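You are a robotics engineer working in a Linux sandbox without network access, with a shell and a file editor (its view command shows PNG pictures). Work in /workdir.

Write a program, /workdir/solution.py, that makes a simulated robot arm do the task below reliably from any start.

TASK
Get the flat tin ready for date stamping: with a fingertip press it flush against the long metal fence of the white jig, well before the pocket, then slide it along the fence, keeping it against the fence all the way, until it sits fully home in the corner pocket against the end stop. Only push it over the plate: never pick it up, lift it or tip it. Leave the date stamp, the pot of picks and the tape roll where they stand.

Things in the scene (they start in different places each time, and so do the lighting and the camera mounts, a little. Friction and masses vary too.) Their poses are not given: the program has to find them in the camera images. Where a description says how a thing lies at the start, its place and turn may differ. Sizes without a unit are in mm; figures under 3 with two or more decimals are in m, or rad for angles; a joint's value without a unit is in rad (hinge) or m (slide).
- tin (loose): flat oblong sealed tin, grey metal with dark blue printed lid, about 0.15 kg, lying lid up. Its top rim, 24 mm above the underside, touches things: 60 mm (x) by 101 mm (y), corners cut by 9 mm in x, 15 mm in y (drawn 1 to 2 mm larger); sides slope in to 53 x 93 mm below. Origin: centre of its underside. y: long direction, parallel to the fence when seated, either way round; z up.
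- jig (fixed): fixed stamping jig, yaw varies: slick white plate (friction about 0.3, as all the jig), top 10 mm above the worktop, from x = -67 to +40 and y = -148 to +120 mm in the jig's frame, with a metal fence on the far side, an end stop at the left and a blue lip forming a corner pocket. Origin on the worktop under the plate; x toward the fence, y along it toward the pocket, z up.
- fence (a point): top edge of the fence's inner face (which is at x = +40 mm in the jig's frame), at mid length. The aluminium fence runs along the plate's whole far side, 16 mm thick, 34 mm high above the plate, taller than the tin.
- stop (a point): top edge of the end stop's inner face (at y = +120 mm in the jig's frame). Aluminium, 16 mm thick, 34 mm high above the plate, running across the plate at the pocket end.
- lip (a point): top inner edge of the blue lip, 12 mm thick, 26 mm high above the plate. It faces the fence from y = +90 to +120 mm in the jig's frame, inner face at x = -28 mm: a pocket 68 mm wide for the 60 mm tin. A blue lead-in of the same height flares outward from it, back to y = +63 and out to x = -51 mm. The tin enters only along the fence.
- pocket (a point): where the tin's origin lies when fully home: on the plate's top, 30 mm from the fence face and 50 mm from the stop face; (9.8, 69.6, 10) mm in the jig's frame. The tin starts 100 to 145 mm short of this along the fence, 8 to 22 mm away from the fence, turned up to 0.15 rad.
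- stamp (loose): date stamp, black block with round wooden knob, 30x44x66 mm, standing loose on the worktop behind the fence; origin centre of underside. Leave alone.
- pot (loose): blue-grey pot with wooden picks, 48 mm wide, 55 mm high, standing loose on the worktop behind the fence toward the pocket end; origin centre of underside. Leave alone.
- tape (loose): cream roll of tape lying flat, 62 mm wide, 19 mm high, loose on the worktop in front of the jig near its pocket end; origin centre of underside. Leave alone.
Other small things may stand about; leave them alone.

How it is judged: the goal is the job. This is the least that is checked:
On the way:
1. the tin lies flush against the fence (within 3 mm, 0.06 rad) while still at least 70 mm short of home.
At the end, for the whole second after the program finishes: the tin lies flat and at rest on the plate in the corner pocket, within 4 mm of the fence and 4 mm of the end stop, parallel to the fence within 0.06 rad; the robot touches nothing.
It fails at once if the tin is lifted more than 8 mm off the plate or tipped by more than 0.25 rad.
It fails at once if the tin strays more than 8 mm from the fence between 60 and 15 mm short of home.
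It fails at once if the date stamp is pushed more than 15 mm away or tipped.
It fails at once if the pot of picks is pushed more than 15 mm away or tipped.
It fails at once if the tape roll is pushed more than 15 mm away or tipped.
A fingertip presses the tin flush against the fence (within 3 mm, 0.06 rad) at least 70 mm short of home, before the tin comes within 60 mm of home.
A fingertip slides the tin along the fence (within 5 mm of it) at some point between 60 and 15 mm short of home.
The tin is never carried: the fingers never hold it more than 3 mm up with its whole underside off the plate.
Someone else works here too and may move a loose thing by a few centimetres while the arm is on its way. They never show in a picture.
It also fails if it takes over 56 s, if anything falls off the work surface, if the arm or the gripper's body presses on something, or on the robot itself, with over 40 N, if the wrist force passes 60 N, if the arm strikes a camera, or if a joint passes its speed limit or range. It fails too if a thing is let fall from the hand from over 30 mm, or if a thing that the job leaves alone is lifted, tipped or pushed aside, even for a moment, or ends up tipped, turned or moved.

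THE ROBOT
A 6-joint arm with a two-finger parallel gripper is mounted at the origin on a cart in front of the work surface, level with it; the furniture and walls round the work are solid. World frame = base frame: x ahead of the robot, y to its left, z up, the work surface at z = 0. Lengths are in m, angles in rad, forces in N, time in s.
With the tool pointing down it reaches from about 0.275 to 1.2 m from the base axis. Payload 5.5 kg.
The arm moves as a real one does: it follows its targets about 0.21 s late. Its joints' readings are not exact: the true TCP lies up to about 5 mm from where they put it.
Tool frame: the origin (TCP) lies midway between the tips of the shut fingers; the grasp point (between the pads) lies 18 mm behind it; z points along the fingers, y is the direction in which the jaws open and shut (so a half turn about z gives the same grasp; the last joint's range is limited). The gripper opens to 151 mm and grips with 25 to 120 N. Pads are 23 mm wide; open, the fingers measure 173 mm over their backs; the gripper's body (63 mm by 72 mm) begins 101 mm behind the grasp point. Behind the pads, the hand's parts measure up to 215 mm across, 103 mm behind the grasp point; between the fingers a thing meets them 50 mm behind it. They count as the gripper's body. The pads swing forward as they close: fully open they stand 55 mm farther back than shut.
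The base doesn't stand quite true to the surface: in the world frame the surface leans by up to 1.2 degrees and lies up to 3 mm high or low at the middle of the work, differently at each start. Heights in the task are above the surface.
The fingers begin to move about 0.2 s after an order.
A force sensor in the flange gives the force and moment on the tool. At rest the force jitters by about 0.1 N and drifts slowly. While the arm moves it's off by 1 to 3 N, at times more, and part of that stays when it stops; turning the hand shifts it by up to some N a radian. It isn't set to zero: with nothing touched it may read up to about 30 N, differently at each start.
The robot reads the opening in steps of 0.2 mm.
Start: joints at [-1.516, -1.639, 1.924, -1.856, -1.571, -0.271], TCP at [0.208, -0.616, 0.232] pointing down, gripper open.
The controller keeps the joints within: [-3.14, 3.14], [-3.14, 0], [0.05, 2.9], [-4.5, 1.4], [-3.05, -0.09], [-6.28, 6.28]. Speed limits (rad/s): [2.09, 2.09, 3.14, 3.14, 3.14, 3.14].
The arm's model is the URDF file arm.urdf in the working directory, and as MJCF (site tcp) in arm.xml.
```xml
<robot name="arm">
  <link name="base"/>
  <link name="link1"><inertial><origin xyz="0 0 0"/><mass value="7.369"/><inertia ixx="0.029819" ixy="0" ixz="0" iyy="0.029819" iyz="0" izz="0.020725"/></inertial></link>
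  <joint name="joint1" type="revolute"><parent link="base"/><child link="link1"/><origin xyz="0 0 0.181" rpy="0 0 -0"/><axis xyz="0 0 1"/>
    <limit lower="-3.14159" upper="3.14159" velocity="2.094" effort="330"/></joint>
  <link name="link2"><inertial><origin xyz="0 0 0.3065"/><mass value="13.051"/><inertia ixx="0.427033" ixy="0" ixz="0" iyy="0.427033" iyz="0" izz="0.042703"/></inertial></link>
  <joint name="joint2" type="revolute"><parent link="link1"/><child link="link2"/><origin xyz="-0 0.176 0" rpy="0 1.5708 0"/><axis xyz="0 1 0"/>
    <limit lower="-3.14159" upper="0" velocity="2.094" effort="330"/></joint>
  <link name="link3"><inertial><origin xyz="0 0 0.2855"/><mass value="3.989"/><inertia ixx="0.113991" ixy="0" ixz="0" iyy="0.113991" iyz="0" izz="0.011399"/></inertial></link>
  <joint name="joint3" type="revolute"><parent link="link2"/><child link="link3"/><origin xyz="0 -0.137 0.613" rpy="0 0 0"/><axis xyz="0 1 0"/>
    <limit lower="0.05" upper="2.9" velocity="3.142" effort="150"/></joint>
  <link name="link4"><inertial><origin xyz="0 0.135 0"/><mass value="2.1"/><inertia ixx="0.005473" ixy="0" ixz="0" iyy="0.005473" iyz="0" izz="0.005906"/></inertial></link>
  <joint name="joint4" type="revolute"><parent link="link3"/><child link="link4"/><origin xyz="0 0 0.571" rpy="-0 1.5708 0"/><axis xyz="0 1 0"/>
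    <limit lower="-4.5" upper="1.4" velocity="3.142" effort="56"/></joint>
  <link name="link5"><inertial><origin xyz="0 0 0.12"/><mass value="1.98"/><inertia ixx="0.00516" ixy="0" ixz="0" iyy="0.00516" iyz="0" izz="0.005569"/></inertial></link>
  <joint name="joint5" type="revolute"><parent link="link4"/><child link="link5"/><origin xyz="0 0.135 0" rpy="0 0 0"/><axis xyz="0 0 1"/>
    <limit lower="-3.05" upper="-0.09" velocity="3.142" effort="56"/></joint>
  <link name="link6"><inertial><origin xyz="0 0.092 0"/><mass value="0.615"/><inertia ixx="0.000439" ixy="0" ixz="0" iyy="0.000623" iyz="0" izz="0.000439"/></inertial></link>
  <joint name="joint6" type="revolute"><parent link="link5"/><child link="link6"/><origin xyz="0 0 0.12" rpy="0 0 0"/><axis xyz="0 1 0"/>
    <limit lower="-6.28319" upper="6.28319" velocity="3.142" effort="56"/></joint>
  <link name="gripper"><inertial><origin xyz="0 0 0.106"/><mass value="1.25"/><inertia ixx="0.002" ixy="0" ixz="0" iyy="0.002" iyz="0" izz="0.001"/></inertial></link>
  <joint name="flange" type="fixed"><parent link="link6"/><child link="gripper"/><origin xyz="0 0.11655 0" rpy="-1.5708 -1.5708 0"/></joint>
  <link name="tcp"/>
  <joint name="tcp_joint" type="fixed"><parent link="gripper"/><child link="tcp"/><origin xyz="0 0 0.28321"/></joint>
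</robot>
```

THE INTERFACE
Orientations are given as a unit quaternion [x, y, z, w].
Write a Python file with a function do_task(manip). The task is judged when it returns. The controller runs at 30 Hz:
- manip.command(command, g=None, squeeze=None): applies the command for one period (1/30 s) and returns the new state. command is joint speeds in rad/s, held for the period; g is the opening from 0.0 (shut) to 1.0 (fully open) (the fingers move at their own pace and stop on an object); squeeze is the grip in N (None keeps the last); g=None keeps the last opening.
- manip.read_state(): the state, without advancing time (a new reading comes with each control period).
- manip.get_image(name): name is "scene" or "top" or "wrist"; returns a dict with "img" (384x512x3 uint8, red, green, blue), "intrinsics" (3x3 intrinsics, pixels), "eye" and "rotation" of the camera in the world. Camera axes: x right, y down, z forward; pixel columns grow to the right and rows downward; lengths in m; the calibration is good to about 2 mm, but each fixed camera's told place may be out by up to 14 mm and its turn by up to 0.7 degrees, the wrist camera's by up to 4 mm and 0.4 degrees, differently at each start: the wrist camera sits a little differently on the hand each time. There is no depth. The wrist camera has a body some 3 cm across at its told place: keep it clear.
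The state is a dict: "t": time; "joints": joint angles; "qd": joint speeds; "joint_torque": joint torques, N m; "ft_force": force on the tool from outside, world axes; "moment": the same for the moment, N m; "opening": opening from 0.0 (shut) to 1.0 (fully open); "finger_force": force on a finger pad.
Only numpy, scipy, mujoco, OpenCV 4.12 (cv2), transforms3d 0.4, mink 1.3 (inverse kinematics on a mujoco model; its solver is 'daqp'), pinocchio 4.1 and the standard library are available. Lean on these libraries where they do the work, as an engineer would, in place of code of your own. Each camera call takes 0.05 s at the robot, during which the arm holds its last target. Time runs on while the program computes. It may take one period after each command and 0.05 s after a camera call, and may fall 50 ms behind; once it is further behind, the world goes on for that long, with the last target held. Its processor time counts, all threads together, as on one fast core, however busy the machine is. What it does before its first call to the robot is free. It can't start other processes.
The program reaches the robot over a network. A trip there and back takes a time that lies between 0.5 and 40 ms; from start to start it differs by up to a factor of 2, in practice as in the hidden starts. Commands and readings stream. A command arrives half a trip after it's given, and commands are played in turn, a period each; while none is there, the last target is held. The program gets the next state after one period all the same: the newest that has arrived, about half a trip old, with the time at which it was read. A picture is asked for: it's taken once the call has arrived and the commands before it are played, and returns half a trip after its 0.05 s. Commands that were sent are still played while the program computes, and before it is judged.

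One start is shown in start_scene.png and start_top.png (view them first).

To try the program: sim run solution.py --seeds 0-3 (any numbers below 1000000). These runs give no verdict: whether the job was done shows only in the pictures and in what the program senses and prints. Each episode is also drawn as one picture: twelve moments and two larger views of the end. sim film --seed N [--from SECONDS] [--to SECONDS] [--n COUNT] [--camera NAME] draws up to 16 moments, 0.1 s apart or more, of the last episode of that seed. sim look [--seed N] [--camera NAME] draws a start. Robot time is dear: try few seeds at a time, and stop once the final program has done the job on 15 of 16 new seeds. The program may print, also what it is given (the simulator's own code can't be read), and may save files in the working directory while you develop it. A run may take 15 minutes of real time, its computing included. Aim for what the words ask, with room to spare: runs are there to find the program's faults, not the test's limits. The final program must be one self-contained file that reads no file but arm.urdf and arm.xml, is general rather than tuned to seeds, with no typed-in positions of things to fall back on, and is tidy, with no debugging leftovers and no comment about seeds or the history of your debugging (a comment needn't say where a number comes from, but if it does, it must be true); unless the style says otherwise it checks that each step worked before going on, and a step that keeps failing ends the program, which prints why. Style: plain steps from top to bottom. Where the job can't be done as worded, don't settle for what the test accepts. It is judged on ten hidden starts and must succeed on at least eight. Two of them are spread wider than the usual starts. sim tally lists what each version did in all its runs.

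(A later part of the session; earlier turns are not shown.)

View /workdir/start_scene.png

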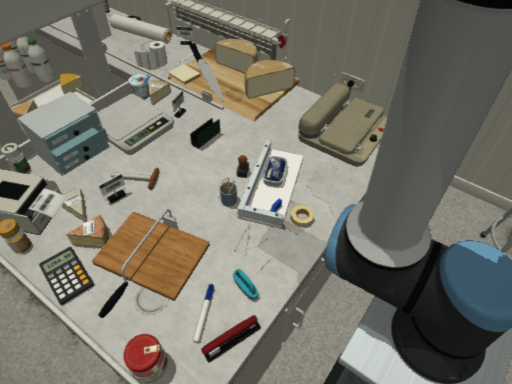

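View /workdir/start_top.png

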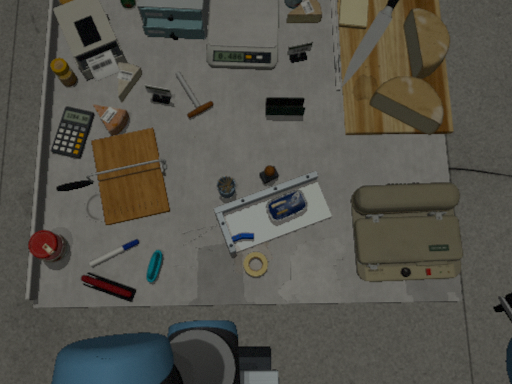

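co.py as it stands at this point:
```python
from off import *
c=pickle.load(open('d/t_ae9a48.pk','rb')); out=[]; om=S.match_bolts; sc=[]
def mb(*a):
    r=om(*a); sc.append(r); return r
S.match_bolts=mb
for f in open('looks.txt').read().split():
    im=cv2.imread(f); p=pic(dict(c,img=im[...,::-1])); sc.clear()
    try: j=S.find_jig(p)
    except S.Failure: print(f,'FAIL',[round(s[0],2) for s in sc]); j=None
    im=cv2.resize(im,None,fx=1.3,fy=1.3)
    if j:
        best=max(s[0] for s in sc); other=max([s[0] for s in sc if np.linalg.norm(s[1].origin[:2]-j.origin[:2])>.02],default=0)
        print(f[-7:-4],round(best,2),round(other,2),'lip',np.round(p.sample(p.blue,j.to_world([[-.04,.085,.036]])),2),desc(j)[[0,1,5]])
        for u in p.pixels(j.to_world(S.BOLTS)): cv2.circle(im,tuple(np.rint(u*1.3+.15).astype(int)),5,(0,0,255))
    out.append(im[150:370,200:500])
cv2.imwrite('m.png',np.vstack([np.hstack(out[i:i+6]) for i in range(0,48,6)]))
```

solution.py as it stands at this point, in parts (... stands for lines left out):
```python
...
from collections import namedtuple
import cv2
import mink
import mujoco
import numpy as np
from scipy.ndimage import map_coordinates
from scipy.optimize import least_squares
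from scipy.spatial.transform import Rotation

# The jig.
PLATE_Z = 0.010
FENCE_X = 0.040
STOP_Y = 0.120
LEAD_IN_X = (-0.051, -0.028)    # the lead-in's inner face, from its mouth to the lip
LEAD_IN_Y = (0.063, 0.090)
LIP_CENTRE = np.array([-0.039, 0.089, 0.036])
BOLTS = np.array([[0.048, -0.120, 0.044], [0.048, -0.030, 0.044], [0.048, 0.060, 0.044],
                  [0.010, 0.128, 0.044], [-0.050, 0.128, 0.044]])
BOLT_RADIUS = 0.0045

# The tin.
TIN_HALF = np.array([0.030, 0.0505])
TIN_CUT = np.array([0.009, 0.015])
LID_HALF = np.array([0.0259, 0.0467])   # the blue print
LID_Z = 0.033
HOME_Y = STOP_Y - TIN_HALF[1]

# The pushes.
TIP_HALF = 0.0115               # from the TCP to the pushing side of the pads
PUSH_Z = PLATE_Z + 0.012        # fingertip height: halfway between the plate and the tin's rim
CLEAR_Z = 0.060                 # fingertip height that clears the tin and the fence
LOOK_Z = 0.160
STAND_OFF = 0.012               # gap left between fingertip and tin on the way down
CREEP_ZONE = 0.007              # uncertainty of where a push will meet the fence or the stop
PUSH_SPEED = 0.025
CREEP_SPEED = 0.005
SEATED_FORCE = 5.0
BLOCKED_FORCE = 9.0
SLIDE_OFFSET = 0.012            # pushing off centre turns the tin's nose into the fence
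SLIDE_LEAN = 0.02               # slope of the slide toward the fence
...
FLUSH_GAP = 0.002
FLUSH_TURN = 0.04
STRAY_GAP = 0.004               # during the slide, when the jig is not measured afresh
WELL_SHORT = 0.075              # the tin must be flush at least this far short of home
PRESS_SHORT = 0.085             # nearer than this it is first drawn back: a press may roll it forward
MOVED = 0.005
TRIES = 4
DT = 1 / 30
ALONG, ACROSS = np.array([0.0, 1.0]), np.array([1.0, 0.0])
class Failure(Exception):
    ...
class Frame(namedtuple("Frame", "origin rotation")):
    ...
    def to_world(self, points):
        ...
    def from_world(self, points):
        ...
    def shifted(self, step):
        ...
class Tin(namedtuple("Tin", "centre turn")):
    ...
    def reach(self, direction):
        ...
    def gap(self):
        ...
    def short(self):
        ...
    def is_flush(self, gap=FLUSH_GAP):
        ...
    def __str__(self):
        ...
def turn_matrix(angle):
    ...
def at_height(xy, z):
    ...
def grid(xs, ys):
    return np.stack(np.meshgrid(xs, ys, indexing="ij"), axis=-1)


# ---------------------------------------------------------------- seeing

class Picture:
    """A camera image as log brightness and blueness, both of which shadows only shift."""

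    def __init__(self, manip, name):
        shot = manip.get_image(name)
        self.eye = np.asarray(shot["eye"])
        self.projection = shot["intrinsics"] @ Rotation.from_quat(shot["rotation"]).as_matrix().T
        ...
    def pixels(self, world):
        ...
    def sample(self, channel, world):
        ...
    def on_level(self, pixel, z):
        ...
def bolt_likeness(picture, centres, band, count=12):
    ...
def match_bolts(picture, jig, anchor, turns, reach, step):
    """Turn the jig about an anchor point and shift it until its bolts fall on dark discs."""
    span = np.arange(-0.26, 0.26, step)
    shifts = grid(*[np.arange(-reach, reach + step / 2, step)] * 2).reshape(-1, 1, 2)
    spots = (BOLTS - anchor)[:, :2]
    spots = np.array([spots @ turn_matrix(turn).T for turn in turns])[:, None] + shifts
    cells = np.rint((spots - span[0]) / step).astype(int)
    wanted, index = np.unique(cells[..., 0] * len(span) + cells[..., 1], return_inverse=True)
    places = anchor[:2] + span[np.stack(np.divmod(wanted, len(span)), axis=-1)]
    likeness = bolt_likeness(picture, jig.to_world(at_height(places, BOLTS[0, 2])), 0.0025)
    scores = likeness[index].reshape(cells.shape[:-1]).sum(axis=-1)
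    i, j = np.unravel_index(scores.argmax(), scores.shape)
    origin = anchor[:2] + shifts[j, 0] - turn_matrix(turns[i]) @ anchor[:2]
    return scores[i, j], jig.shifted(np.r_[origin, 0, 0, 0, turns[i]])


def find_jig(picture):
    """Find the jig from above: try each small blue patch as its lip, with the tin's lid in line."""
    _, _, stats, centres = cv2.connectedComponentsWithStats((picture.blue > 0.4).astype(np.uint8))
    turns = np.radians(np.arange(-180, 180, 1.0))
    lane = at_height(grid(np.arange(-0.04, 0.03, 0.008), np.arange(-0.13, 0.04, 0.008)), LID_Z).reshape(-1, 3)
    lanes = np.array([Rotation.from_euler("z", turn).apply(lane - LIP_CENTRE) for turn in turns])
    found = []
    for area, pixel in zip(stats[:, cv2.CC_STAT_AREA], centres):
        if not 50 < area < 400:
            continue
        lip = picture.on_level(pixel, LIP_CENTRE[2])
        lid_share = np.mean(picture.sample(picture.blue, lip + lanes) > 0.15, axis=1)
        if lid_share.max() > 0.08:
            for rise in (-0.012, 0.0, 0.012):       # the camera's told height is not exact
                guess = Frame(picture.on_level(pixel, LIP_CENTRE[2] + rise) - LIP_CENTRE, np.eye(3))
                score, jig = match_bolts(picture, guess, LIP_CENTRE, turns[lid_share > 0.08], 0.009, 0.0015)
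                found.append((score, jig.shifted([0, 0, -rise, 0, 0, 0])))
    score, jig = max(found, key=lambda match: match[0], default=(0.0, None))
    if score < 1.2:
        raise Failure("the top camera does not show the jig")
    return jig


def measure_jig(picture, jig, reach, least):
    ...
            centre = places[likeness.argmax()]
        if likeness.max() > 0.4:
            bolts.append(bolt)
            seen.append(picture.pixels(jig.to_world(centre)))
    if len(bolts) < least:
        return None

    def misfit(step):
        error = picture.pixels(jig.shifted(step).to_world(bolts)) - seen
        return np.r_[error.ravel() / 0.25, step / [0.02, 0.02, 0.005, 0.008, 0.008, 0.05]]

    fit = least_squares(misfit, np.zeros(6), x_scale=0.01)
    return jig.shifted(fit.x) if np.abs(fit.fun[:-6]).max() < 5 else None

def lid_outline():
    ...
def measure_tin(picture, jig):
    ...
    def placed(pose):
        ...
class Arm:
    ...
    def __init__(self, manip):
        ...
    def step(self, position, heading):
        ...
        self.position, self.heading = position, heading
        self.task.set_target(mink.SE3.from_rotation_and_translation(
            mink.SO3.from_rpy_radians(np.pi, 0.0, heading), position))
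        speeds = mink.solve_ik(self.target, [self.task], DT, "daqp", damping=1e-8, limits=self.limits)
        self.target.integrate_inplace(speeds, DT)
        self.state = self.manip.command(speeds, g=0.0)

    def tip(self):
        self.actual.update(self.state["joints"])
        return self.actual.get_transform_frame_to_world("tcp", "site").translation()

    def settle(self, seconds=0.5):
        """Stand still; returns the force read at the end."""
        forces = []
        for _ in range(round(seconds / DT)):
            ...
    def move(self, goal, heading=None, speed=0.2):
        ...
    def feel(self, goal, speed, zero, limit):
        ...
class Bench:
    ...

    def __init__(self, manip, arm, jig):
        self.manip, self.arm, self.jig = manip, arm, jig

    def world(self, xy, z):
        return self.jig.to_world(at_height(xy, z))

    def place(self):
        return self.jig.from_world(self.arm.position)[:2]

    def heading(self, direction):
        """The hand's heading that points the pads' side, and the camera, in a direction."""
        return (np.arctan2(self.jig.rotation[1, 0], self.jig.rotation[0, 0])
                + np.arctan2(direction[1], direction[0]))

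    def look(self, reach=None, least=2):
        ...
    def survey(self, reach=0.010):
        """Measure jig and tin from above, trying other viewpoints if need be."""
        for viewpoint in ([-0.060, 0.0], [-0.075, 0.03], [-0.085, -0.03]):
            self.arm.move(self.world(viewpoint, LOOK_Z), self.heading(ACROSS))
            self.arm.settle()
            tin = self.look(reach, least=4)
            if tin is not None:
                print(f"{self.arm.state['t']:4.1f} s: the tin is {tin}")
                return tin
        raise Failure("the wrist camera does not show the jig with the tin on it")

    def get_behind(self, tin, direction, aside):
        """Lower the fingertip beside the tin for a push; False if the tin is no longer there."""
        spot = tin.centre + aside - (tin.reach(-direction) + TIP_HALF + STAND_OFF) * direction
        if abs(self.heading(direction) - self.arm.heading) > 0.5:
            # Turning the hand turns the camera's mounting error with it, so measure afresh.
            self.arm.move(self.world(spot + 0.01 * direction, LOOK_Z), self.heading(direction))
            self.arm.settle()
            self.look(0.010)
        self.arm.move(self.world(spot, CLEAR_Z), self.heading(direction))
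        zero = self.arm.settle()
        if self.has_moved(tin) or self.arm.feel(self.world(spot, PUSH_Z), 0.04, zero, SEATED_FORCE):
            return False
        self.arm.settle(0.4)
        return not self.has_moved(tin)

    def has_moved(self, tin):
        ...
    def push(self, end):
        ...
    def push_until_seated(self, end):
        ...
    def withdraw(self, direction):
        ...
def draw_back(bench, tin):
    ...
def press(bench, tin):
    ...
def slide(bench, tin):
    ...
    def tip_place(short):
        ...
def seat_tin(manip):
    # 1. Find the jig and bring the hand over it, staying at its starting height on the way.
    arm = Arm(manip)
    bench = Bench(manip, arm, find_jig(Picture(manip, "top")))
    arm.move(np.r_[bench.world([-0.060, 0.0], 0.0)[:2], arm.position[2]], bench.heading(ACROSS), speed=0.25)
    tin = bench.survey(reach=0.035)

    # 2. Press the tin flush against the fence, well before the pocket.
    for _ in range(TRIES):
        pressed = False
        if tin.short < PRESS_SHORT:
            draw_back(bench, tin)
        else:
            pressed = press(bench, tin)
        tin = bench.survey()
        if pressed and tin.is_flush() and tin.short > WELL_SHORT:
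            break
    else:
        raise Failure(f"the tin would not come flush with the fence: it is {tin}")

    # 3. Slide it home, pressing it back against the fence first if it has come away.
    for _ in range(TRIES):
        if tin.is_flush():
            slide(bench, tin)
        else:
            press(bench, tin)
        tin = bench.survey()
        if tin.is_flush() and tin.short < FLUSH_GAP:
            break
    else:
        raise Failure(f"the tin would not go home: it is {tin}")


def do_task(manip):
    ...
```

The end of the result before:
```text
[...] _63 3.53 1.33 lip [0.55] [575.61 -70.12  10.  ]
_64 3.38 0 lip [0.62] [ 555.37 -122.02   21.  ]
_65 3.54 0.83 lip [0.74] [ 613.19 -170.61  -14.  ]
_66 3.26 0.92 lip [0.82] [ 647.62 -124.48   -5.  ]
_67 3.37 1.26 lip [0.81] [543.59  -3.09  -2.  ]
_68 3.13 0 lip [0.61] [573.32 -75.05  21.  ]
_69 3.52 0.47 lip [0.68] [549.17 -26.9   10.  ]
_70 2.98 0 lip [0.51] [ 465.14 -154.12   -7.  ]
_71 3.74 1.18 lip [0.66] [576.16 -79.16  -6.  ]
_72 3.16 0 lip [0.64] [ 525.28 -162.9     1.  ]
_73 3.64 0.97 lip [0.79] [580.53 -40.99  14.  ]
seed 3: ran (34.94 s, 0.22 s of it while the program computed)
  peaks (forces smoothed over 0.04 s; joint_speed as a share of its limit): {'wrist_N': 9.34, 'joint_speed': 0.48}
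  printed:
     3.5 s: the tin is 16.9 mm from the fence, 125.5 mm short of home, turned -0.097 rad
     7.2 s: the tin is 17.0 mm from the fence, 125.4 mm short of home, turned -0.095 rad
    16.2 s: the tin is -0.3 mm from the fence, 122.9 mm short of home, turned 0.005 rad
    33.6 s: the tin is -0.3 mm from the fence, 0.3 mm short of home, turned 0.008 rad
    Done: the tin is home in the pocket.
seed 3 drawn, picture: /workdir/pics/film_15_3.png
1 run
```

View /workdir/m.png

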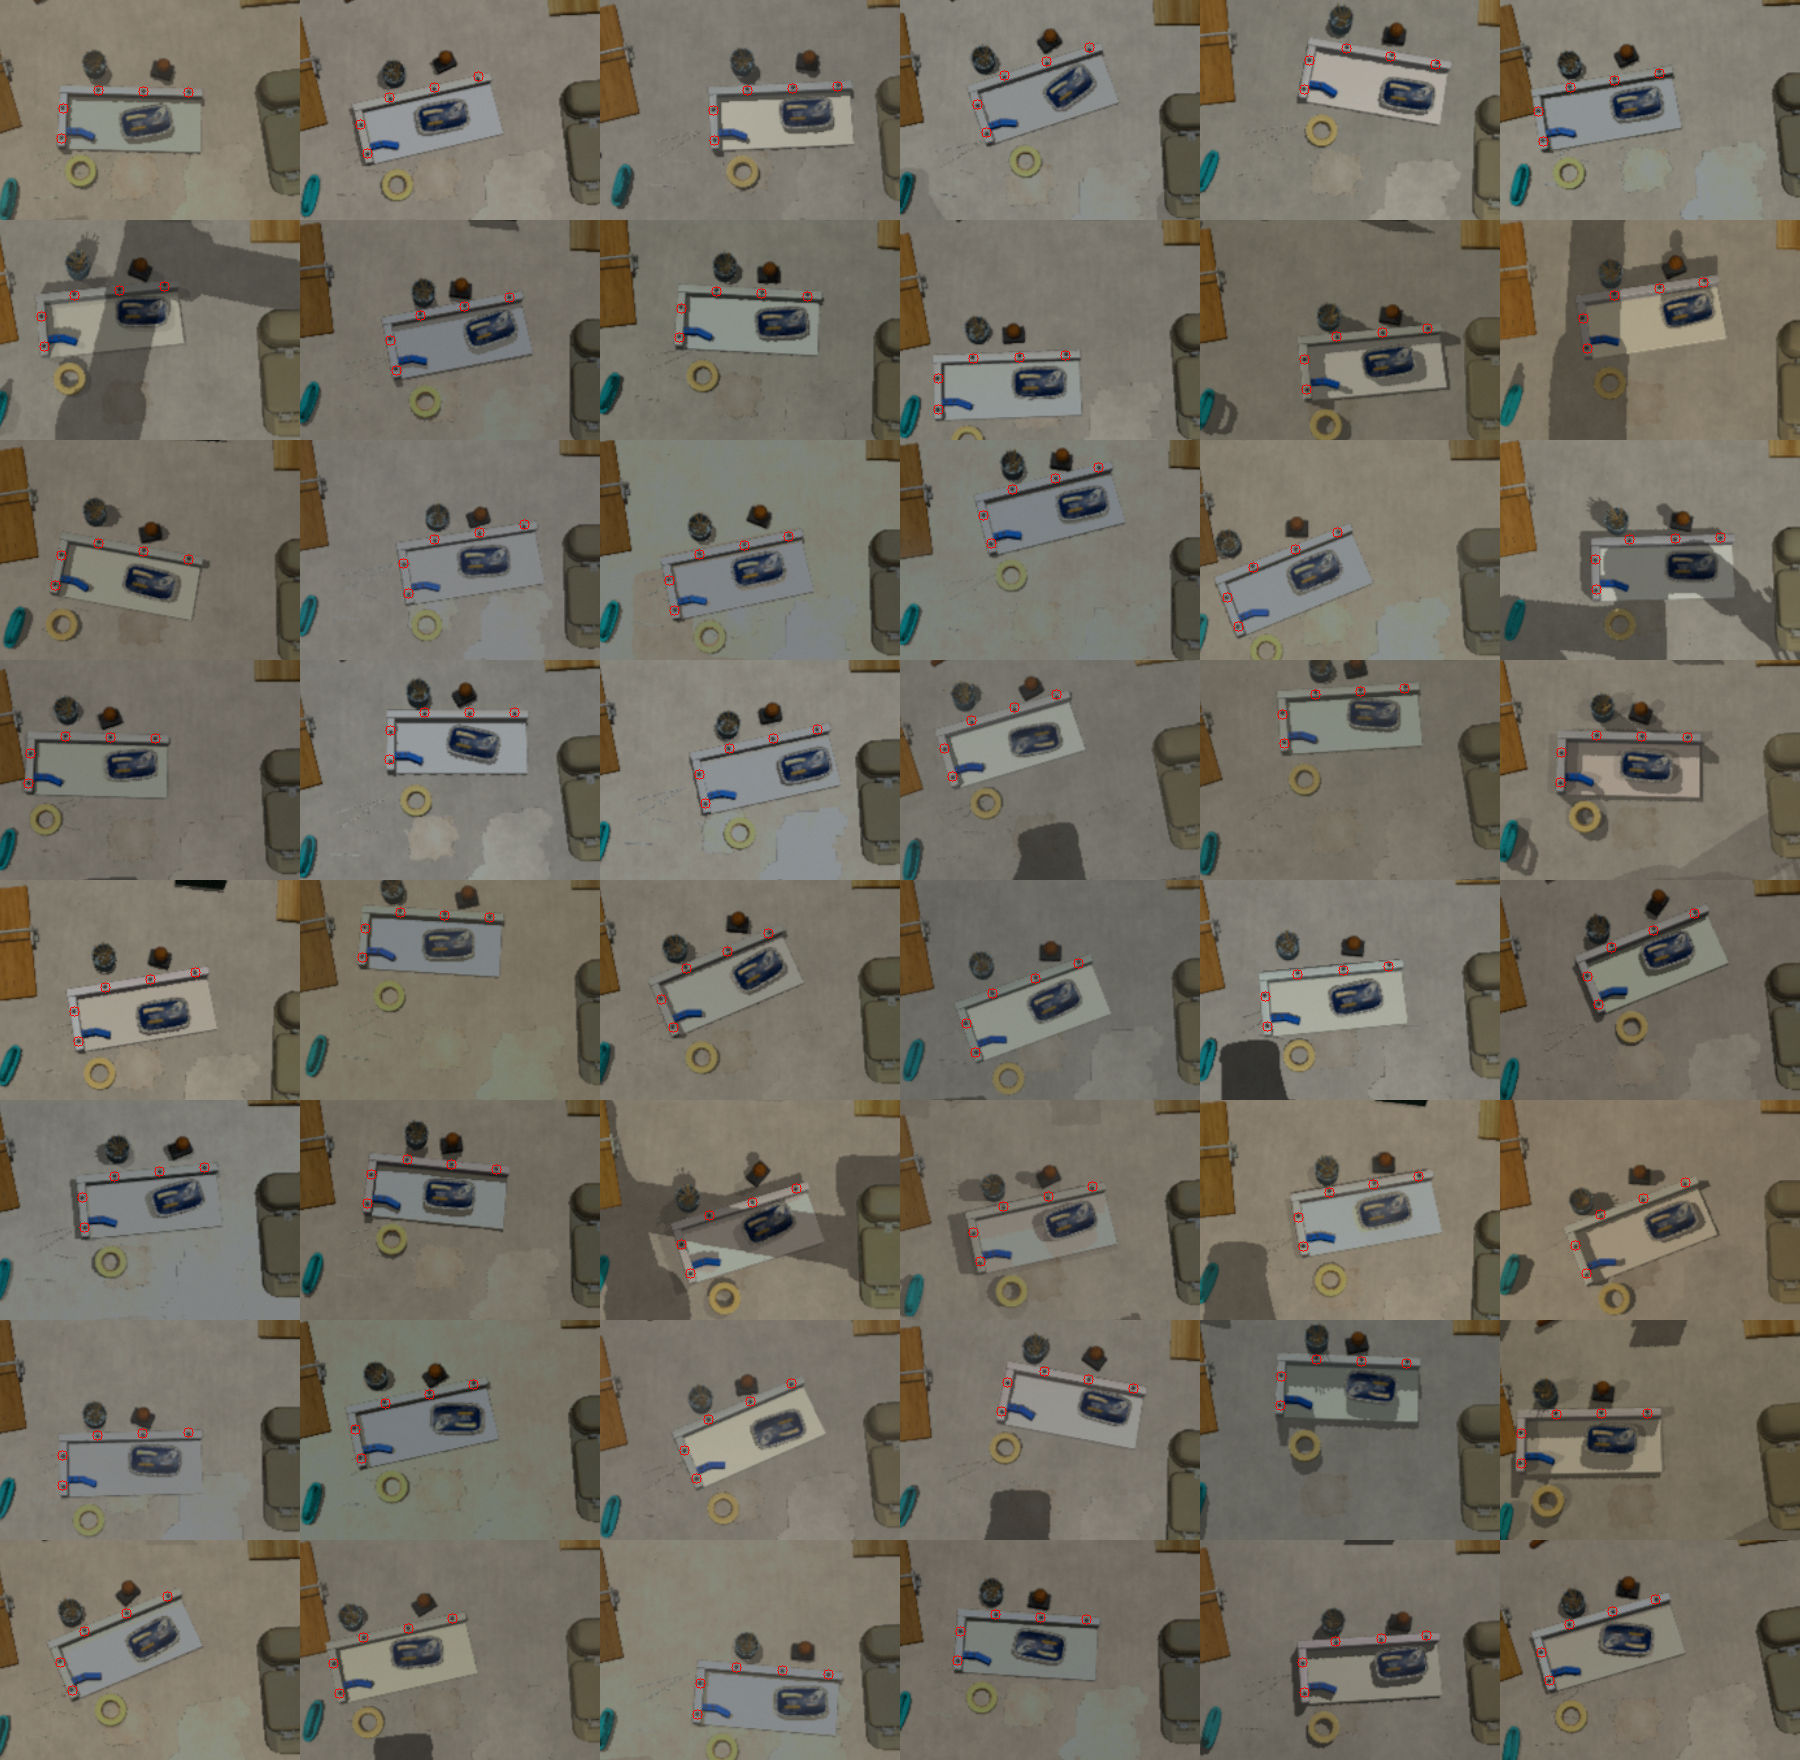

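```bash
cd /workdir; python - <<'E'
s=open('solution.py').read()
def rep(a,b):
    global s
    assert a in s,a
    s=s.replace(a,b)
rep("picture.blue > 0.4)","picture.blue > 0.33)")
rep("score < 1.2","score < 1.6")
rep("PUSH_Z = PLATE_Z + 0.012        # fingertip height: halfway between the plate and the tin's rim","PUSH_Z = PLATE_Z + 0.013        # fingertip height: about halfway between the plate and the tin's rim")
rep("            self.look(0.010)\n","            if self.look(0.010) is None:\n                return False\n")
rep("False if the tin is no longer there.","False if the tin has moved or the way is blocked.")
rep("BOLTS = np","# Centres of the bolt heads on the fence and the stop, as measured in wrist pictures.\nBOLTS = np")
rep("# The jig.\n","# The jig. x runs toward the fence, y along it toward the pocket.\n")
rep('''"""A camera image as log brightness and blueness, both of which shadows only shift."""''','''"""A camera image as log brightness and as blueness, which shadows hardly change."""''')
rep('''    """Turn the jig about an anchor point and shift it until its bolts fall on dark discs."""''','''    """Turn the jig about an anchor and shift it to put its bolts on dark discs; returns score and frame."""''')
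rep("    wanted, index =","    # Many trial poses share cells, so rate each cell only once.\n    wanted, index =")
rep("    def misfit(step):\n","    def misfit(step):       # pixel errors, and a weak pull toward the frame as known so far\n")
rep("LOOK_Z = 0.160\n","LOOK_Z = 0.160\nVIEWPOINTS = ([-0.060, 0.0], [-0.075, 0.03], [-0.085, -0.03])   # from each the whole jig shows\n")
rep("for viewpoint in ([-0.060, 0.0], [-0.075, 0.03], [-0.085, -0.03]):","for viewpoint in VIEWPOINTS:")
rep("bench.world([-0.060, 0.0], 0.0)","bench.world(VIEWPOINTS[0], 0.0)")
rep("   # from each the whole jig shows","")
rep("    def place(self):\n","    def place(self):\n        \"\"\"Where on the plate the fingertip is aimed.\"\"\"\n")
rep("    def tip(self):\n","    def tip(self):\n        \"\"\"The TCP's world position by the joint readings.\"\"\"\n")
open('solution.py','w').write(s)
E
python co.py | awk '{if($2<2.5||$3>1.5||$2=="FAIL")print}'; sed -n 225,420p solution.py; sim run solution.py --seeds 144,122,137,132,120,106,117,103
```

```text
    unit /= np.linalg.norm(unit, ord=4.7, axis=1, keepdims=True)
    normals = np.sign(unit) * np.abs(unit) ** 3.7 / LID_HALF
    return unit * LID_HALF, normals / np.linalg.norm(normals, axis=1, keepdims=True)


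def measure_tin(picture, jig):
    """Find the tin's lid on the plate in a wrist picture; None if it is not seen well."""
    outline, normals = lid_outline()

    # Match the lid's shape against the blueness of the plate, seen square on.
    cell = 0.002
    xs, ys = np.arange(-0.13, 0.09, cell), np.arange(-0.22, 0.16, cell)
    blue = picture.sample(picture.blue, jig.to_world(at_height(grid(xs, ys), LID_Z)))
    blue = np.nan_to_num(np.clip(blue - np.nanmedian(blue), 0.0, 0.2)).astype(np.float32)
    best = -np.inf
    for turn in np.arange(-0.6, 0.61, 0.06):
        lid = np.zeros((65, 65), np.float32)
        corners = outline @ turn_matrix(turn).T / cell + 32
        cv2.fillConvexPoly(lid, np.rint(corners[:, ::-1]).astype(np.int32), 1.0)
        rim = cv2.dilate(lid, np.ones((5, 5), np.uint8)) - lid
        _, score, _, (column, row) = cv2.minMaxLoc(cv2.filter2D(blue, -1, lid / lid.sum() - rim / rim.sum()))
        if score > best:
            best, pose = score, np.array([xs[row], ys[column], turn, 0.0])

    # Fit the outline to the step from blue print to grey rim. pose[3] lets it swell a little.
    def placed(pose):
        return pose[:2] + (outline + pose[3] * normals) @ turn_matrix(pose[2]).T

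    for reach in (0.005, 0.003, 0.002):
        offsets = np.arange(-reach, reach, 0.0002)
        outward = normals @ turn_matrix(pose[2]).T
        probes = placed(pose)[:, None] + offsets[:, None] * outward[:, None]
        inner, outer = (jig.to_world(at_height(probes + side * outward[:, None], LID_Z))
                        for side in (-0.0008, 0.0008))
        fall = np.nan_to_num(picture.sample(picture.blue, inner) - picture.sample(picture.blue, outer))
        edges = probes[np.arange(len(probes)), fall.argmax(axis=1)]
        good = fall.max(axis=1) > 0.04
        if good.mean() < 0.5:
            return None
        fit = least_squares(lambda pose: np.sum((placed(pose) - edges) * outward, axis=1)[good], pose,
                            loss="cauchy", f_scale=0.0005, x_scale=[1, 1, 30, 1], gtol=1e-12)
        pose = fit.x
    if np.sum(np.abs(fit.fun) < 0.001) < 0.5 * len(outline) or abs(pose[3]) > 0.002:
        return None
    return Tin(pose[:2], pose[2])


# ---------------------------------------------------------------- moving

class Arm:
    """Straight moves of the shut fingertips, pointing down, with the force watched."""

    def __init__(self, manip):
        self.manip = manip
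        model = mujoco.MjModel.from_xml_path("arm.xml")
        self.target, self.actual = mink.Configuration(model), mink.Configuration(model)
        self.task = mink.FrameTask("tcp", "site", position_cost=1.0, orientation_cost=1.0)
        self.limits = [mink.ConfigurationLimit(model),
                       mink.VelocityLimit(model, {f"joint{i}": 1.6 for i in range(1, 7)})]
        self.state = manip.read_state()
        self.target.update(self.state["joints"])
        pose = self.target.get_transform_frame_to_world("tcp", "site")
        self.position = pose.translation()
        tool_x = pose.rotation().as_matrix()[:, 0]
        self.heading = np.arctan2(tool_x[1], tool_x[0])

    def step(self, position, heading):
        """Aim the TCP at a world position, with the tool's x axis at a heading, for one period."""
        self.position, self.heading = position, heading
        self.task.set_target(mink.SE3.from_rotation_and_translation(
            mink.SO3.from_rpy_radians(np.pi, 0.0, heading), position))
        speeds = mink.solve_ik(self.target, [self.task], DT, "daqp", damping=1e-8, limits=self.limits)
        self.target.integrate_inplace(speeds, DT)
        self.state = self.manip.command(speeds, g=0.0)

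    def tip(self):
        """The TCP's world position by the joint readings."""
        self.actual.update(self.state["joints"])
        return self.actual.get_transform_frame_to_world("tcp", "site").translation()

    def settle(self, seconds=0.5):
        """Stand still; returns the force read at the end."""
        forces = []
        for _ in range(round(seconds / DT)):
            self.step(self.position, self.heading)
            forces.append(self.state["ft_force"])
        return np.mean(forces[-4:], axis=0)

    def move(self, goal, heading=None, speed=0.2):
        """A smooth move through free space."""
        start, start_heading = self.position, self.heading
        turn = 0.0 if heading is None else heading - start_heading
        count = int(np.ceil(max(0.5, np.linalg.norm(goal - start) / speed, abs(turn) / 0.95) / DT))
        for share in (1 - np.cos(np.linspace(0, np.pi, count + 1)[1:])) / 2:
            self.step(start + share * (goal - start), start_heading + share * turn)

    def feel(self, goal, speed, zero, limit):
        """Move toward a goal until the force against the move passes a limit; True if it did."""
        start = self.position
        length = np.linalg.norm(goal - start)
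        direction = (goal - start) / length
        travelled = 0.0
        while travelled < length:
            ramp = CREEP_SPEED + 4.0 * min(travelled, length - travelled)
            travelled = min(length, travelled + min(speed, ramp) * DT)
            self.step(start + travelled * direction, self.heading)
            if (zero - self.state["ft_force"]) @ direction > limit:
                self.step(self.tip(), self.heading)     # the target runs ahead of the arm: call it back
                return True
        return False


class Bench:
    """The arm and the wrist camera at work in the jig's frame."""

    def __init__(self, manip, arm, jig):
        self.manip, self.arm, self.jig = manip, arm, jig

    def world(self, xy, z):
        return self.jig.to_world(at_height(xy, z))

    def place(self):
        """Where on the plate the fingertip is aimed."""
        return self.jig.from_world(self.arm.position)[:2]

    def heading(self, direction):
        """The hand's heading that points the pads' side, and the camera, in a direction."""
        return (np.arctan2(self.jig.rotation[1, 0], self.jig.rotation[0, 0])
                + np.arctan2(direction[1], direction[0]))

    def look(self, reach=None, least=2):
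        """Measure the tin from where the hand is, and first the jig if a search reach is given."""
        for _ in range(TRIES):
            picture = Picture(self.manip, "wrist")
            jig = measure_jig(picture, self.jig, reach, least) if reach else self.jig
            if jig is not None:
                self.jig = jig
                tin = measure_tin(picture, jig)
                if tin is not None:
                    return tin
            self.arm.settle(0.1)
        return None

    def survey(self, reach=0.010):
        """Measure jig and tin from above, trying other viewpoints if need be."""
        for viewpoint in VIEWPOINTS:
            self.arm.move(self.world(viewpoint, LOOK_Z), self.heading(ACROSS))
            self.arm.settle()
            tin = self.look(reach, least=4)
            if tin is not None:
                print(f"{self.arm.state['t']:4.1f} s: the tin is {tin}")
                return tin
        raise Failure("the wrist camera does not show the jig with the tin on it")

    def get_behind(self, tin, direction, aside):
        """Lower the fingertip beside the tin for a push; False if the tin has moved or the way is blocked."""
        spot = tin.centre + aside - (tin.reach(-direction) + TIP_HALF + STAND_OFF) * direction
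        if abs(self.heading(direction) - self.arm.heading) > 0.5:
            # Turning the hand turns the camera's mounting error with it, so measure afresh.
            self.arm.move(self.world(spot + 0.01 * direction, LOOK_Z), self.heading(direction))
            self.arm.settle()
            if self.look(0.010) is None:
                return False
        self.arm.move(self.world(spot, CLEAR_Z), self.heading(direction))
        zero = self.arm.settle()
        if self.has_moved(tin) or self.arm.feel(self.world(spot, PUSH_Z), 0.04, zero, SEATED_FORCE):
            return False
        self.arm.settle(0.4)
        return not self.has_moved(tin)

    def has_moved(self, tin):
        now = self.look()
        return now is None or np.linalg.norm(now.centre - tin.centre) > MOVED

    def push(self, end):
        """Push the loose tin until the fingertip is at a place; False if something blocks it."""
        return not self.arm.feel(self.world(end, PUSH_Z), PUSH_SPEED, self.arm.settle(0.15), BLOCKED_FORCE)

    def push_until_seated(self, end):
        """Push to where the fingertip should be stopped, creeping the last part; True if it was."""
        creep = CREEP_ZONE * (end - self.place()) / np.linalg.norm(end - self.place())
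        return self.push(end - creep) and self.arm.feel(
            self.world(end + creep, PUSH_Z), CREEP_SPEED, self.arm.settle(0.15), SEATED_FORCE)

    def withdraw(self, direction):
        """Back off from the tin, then rise clear of the jig."""
        self.arm.settle(0.2)
        spot = self.place() - 0.006 * direction
        self.arm.move(self.world(spot, self.jig.from_world(self.arm.position)[2]))
        self.arm.settle(0.15)
        self.arm.move(self.world(spot, CLEAR_Z + 0.02))


# ---------------------------------------------------------------- the job

def draw_back(bench, tin):
seed 144: ran (31.17 s, 0.12 s of it while the program computed)
  peaks (forces smoothed over 0.04 s; joint_speed as a share of its limit): {'wrist_N': 10.48, 'joint_speed': 0.49}
  printed:
     3.1 s: the tin is 14.3 mm from the fence, 141.1 mm short of home, turned 0.102 rad
    11.9 s: the tin is -0.2 mm from the fence, 144.2 mm short of home, turned 0.007 rad
    29.8 s: the tin is -0.1 mm from the fence, 0.4 mm short of home, turned 0.005 rad
    Done: the tin is home in the pocket.
seed 122: ran (31.14 s, 0.1 s of it while the program computed)
  peaks (forces smoothed over 0.04 s; joint_speed as a share of its limit): {'wrist_N': 9.79, 'joint_speed': 0.49}
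  printed:
     3.5 s: the tin is 6.2 mm from the fence, 122.3 mm short of home, turned -0.122 rad
    12.3 s: the tin is -0.2 mm from the fence, 118.7 mm short of home, turned 0.005 rad
    29.8 s: the tin is -0.2 mm from the fence, 0.5 mm short of home, turned 0.007 rad
    Done: the tin is home in the pocket.
seed 137: ran (30.32 s, 0.08 s of it while the program computed)
  peaks (forces smoothed over 0.04 s; joint_speed as a share of its limit): {'wrist_N': 9.04, 'joint_speed': 0.49}
  printed:
     3.5 s: the tin is 15.0 mm from the fence, 141.4 mm short of home, turned -0.212 rad
    12.0 s: the tin is -0.0 mm from the fence, 135.2 mm short of home, turned 0.002 rad
    29.0 s: the tin is -0.1 mm from the fence, -0.1 mm short of home, turned 0.010 rad
    Done: the tin is home in the pocket.
seed 132: ran (30.37 s, 0.1 s of it while the program computed)
  peaks (forces smoothed over 0.04 s; joint_speed as a share of its limit): {'wrist_N': 9.45, 'joint_speed': 0.46}
  printed:
     3.2 s: the tin is 5.6 mm from the fence, 117.7 mm short of home, turned 0.137 rad
    11.8 s: the tin is -0.2 mm from the fence, 121.6 mm short of home, turned 0.005 rad
    29.0 s: the tin is -0.3 mm from the fence, 0.4 mm short of home, turned 0.011 rad
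    Done: the tin is home in the pocket.
seed 120: ran (31.82 s, 0.19 s of it while the program computed)
  peaks (forces smoothed over 0.04 s; joint_speed as a share of its limit): {'wrist_N': 6.59, 'joint_speed': 0.48}
  printed:
     3.1 s: the tin is 24.6 mm from the fence, 152.1 mm short of home, turned 0.030 rad
    12.2 s: the tin is 0.0 mm from the fence, 153.1 mm short of home, turned 0.006 rad
    30.5 s: the tin is 0.1 mm from the fence, 0.4 mm short of home, turned 0.005 rad
    Done: the tin is home in the pocket.
seed 106: ran (31.25 s, 0.19 s of it while the program computed)
  peaks (forces smoothed over 0.04 s; joint_speed as a share of its limit): {'wrist_N': 9.67, 'joint_speed': 0.49}
  printed:
     3.7 s: the tin is 5.3 mm from the fence, 138.2 mm short of home, turned -0.087 rad
    12.2 s: the tin is -0.3 mm from the fence, 135.6 mm short of home, turned 0.005 rad
    29.9 s: the tin is -0.1 mm from the fence, 0.3 mm short of home, turned 0.003 rad
    Done: the tin is home in the pocket.
seed 117: ran (30.44 s, 0.09 s of it while the program computed)
  peaks (forces smoothed over 0.04 s; joint_speed as a share of its limit): {'wrist_N': 9.42, 'joint_speed': 0.48}
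  printed:
     3.3 s: the tin is 13.8 mm from the fence, 131.1 mm short of home, turned -0.024 rad
    11.7 s: the tin is -0.2 mm from the fence, 130.2 mm short of home, turned 0.007 rad
    29.1 s: the tin is -0.2 mm from the fence, 0.3 mm short of home, turned 0.007 rad
    Done: the tin is home in the pocket.
seed 103: ran (32.92 s, 0.1 s of it while the program computed)
  peaks (forces smoothed over 0.04 s; joint_speed as a share of its limit): {'wrist_N': 7.95, 'joint_speed': 0.47}
  printed:
     3.5 s: the tin is 8.8 mm from the fence, 127.6 mm short of home, turned 0.321 rad
    13.2 s: the tin is -0.2 mm from the fence, 137.9 mm short of home, turned 0.005 rad
    31.6 s: the tin is -0.3 mm from the fence, 0.3 mm short of home, turned 0.006 rad
    Done: the tin is home in the pocket.
seed 103 drawn, picture: /workdir/pics/film_23_103.png
seed 106 drawn, picture: /workdir/pics/film_23_106.png
seed 117 drawn, picture: /workdir/pics/film_23_117.png
seed 120 drawn, picture: /workdir/pics/film_23_120.png
seed 122 drawn, picture: /workdir/pics/film_23_122.png
seed 132 drawn, picture: /workdir/pics/film_23_132.png
seed 137 drawn, picture: /workdir/pics/film_23_137.png
seed 144 drawn, picture: /workdir/pics/film_23_144.png
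8 run
```

```bash
cd /workdir; sim run solution.py --seeds 5000-5007 | grep -v drawn; python -c "
import cv2,numpy as np,glob,os
fs=sorted(glob.glob('pics/film_*'),key=os.path.getmtime)[-16:]; print(fs)
o=[cv2.resize(cv2.imread(f)[675:,:600],(480,360),interpolation=cv2.INTER_AREA) for f in fs]
cv2.imwrite('m.png',np.vstack([np.hstack(o[i:i+4]) for i in range(0,16,4)]))"; sim tally
```

View /workdir/m.png

```text
seed 5000: ran (33.1 s, 0.16 s of it while the program computed)
  peaks (forces smoothed over 0.04 s; joint_speed as a share of its limit): {'wrist_N': 10.64, 'joint_speed': 0.5}
  printed:
     3.7 s: the tin is 31.5 mm from the fence, 142.4 mm short of home, turned 0.002 rad
    13.4 s: the tin is 0.0 mm from the fence, 143.2 mm short of home, turned 0.001 rad
    31.7 s: the tin is -0.0 mm from the fence, 0.3 mm short of home, turned 0.005 rad
    Done: the tin is home in the pocket.
seed 5001: ran (30.48 s, 0.11 s of it while the program computed)
  peaks (forces smoothed over 0.04 s; joint_speed as a share of its limit): {'wrist_N': 7.35, 'joint_speed': 0.48}
  printed:
     3.4 s: the tin is 9.0 mm from the fence, 118.3 mm short of home, turned -0.056 rad
    12.0 s: the tin is -0.2 mm from the fence, 116.8 mm short of home, turned 0.005 rad
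    29.1 s: the tin is -0.1 mm from the fence, 0.3 mm short of home, turned 0.003 rad
    Done: the tin is home in the pocket.
seed 5002: ran (31.1 s, 0.2 s of it while the program computed)
  peaks (forces smoothed over 0.04 s; joint_speed as a share of its limit): {'wrist_N': 11.59, 'joint_speed': 0.49}
  printed:
     3.5 s: the tin is 27.4 mm from the fence, 118.4 mm short of home, turned -0.042 rad
    12.8 s: the tin is -0.2 mm from the fence, 117.1 mm short of home, turned 0.007 rad
    29.7 s: the tin is -0.2 mm from the fence, 0.2 mm short of home, turned 0.009 rad
    Done: the tin is home in the pocket.
seed 5003: ran (42.56 s, 0.22 s of it while the program computed)
  peaks (forces smoothed over 0.04 s; joint_speed as a share of its limit): {'wrist_N': 10.62, 'joint_speed': 0.5}
  printed:
     3.4 s: the tin is 20.2 mm from the fence, 68.1 mm short of home, turned -0.093 rad
    14.9 s: the tin is 19.4 mm from the fence, 103.4 mm short of home, turned -0.031 rad
    24.2 s: the tin is 0.1 mm from the fence, 102.8 mm short of home, turned 0.004 rad
    41.2 s: the tin is 0.0 mm from the fence, 0.3 mm short of home, turned 0.005 rad
    Done: the tin is home in the pocket.
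seed 5004: ran (31.44 s, 0.11 s of it while the program computed)
  peaks (forces smoothed over 0.04 s; joint_speed as a share of its limit): {'wrist_N': 9.7, 'joint_speed': 0.47}
  printed:
     3.3 s: the tin is 20.4 mm from the fence, 127.4 mm short of home, turned -0.012 rad
    12.4 s: the tin is -0.3 mm from the fence, 126.7 mm short of home, turned 0.007 rad
    30.1 s: the tin is -0.1 mm from the fence, 0.4 mm short of home, turned 0.008 rad
    Done: the tin is home in the pocket.
seed 5005: ran (29.21 s)
  peaks (forces smoothed over 0.04 s; joint_speed as a share of its limit): {'wrist_N': 9.52, 'joint_speed': 0.47}
  printed:
     3.3 s: the tin is 27.5 mm from the fence, 100.3 mm short of home, turned 0.053 rad
    11.9 s: the tin is -0.0 mm from the fence, 101.6 mm short of home, turned 0.004 rad
    27.8 s: the tin is -0.0 mm from the fence, 0.4 mm short of home, turned 0.008 rad
    Done: the tin is home in the pocket.
seed 5006: ran (32.03 s, 0.09 s of it while the program computed)
  peaks (forces smoothed over 0.04 s; joint_speed as a share of its limit): {'wrist_N': 9.34, 'joint_speed': 0.48}
  printed:
     3.5 s: the tin is 15.1 mm from the fence, 114.4 mm short of home, turned 0.003 rad
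    12.9 s: the tin is -0.2 mm from the fence, 114.5 mm short of home, turned 0.005 rad
    30.7 s: the tin is -0.3 mm from the fence, 0.4 mm short of home, turned 0.008 rad
    Done: the tin is home in the pocket.
seed 5007: ran (32.86 s, 0.23 s of it while the program computed)
  peaks (forces smoothed over 0.04 s; joint_speed as a share of its limit): {'wrist_N': 9.39, 'joint_speed': 0.49}
  printed:
     3.5 s: the tin is 28.5 mm from the fence, 145.8 mm short of home, turned 0.099 rad
    13.1 s: the tin is 0.3 mm from the fence, 149.5 mm short of home, turned -0.004 rad
    31.5 s: the tin is -0.1 mm from the fence, 0.5 mm short of home, turned 0.005 rad
    Done: the tin is home in the pocket.
8 run
['pics/film_23_103.png', 'pics/film_23_106.png', 'pics/film_23_117.png', 'pics/film_23_120.png', 'pics/film_23_122.png', 'pics/film_23_132.png', 'pics/film_23_137.png', 'pics/film_23_144.png', 'pics/film_31_5000.png', 'pics/film_31_5001.png', 'pics/film_31_5002.png', 'pics/film_31_5003.png', 'pics/film_31_5004.png', 'pics/film_31_5005.png', 'pics/film_31_5006.png', 'pics/film_31_5007.png']
version 1, probe.py: 1 runs, on seeds 1; peak wrist force 0 N, highest fall 0 mm, largest shift of a thing to be left alone 0 mm
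version 2, probe.py: 2 runs, on seeds 1-2; peak wrist force 1 N, highest fall 0 mm, largest shift of a thing to be left alone 0 mm
version 3, grab.py: 2 runs, on seeds 5-6; peak wrist force 0 N, highest fall 0 mm, largest shift of a thing to be left alone 0 mm
version 4, dev.py: 1 runs, on seeds 1; peak wrist force 6 N, highest fall 0 mm, largest shift of a thing to be left alone 0 mm
version 5, dev.py: 4 runs, on seeds 6,13,20,23; peak wrist force 12 N, highest fall 0 mm, largest shift of a thing to be left alone 0 mm
version 6, dev.py: 4 runs, on seeds 9,11,13,23; peak wrist force 16 N, highest fall 0 mm, largest shift of a thing to be left alone 0 mm
version 7, stale.py: 1 runs, on seeds 3; peak wrist force 9 N, highest fall 0 mm, largest shift of a thing to be left alone 0 mm
version 8, solution.py as it stands: 16 runs, on seeds 103,106,117,120,122,132,137,144,5000-5007; peak wrist force 12 N, highest fall 0 mm, largest shift of a thing to be left alone 0 mm
```

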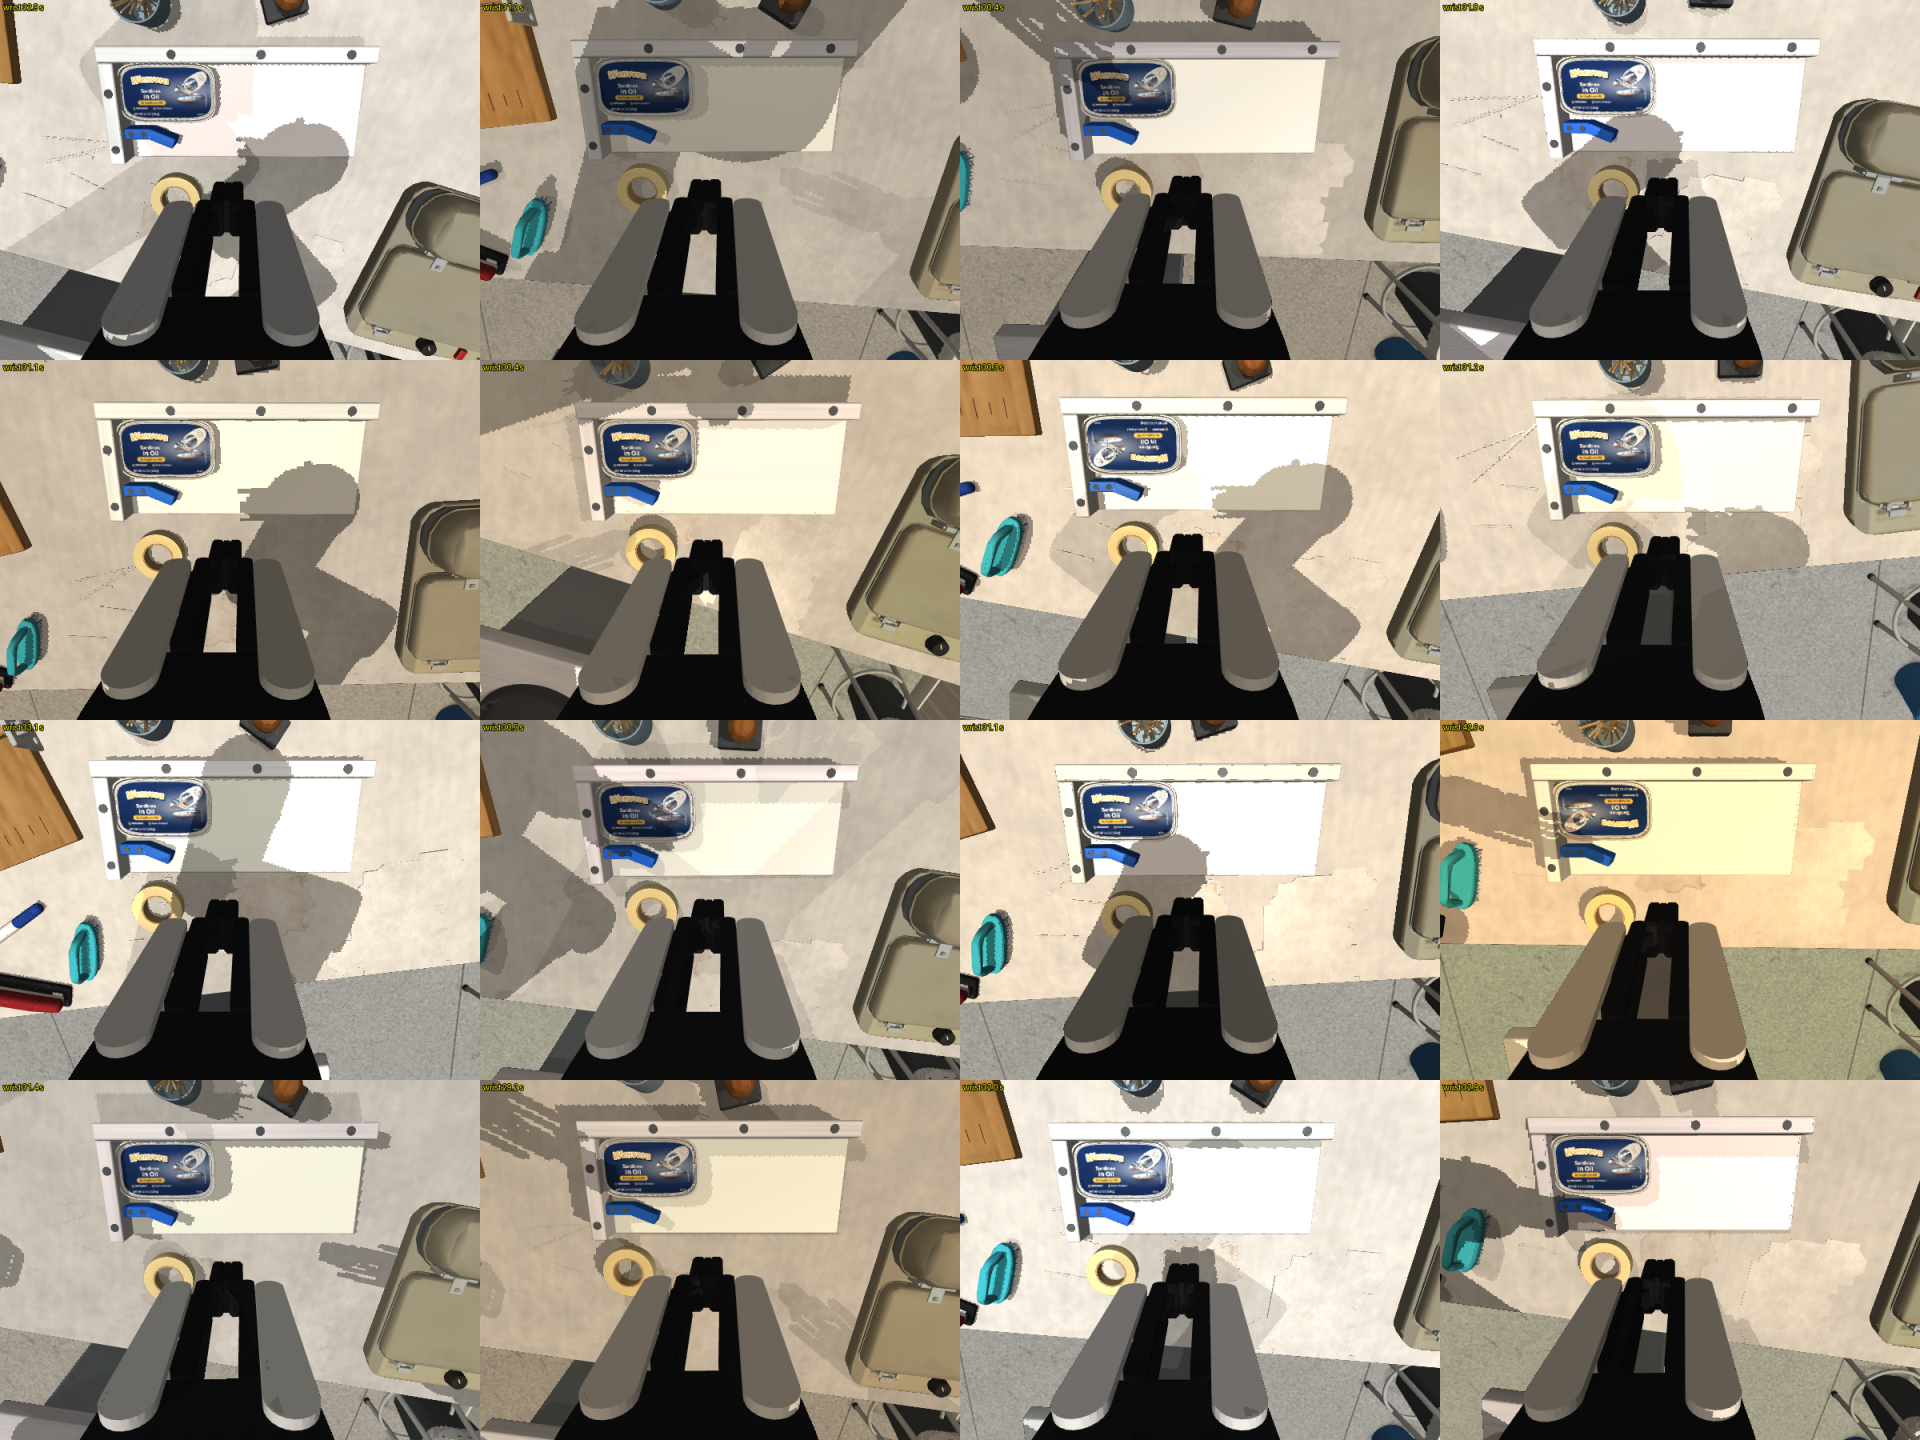

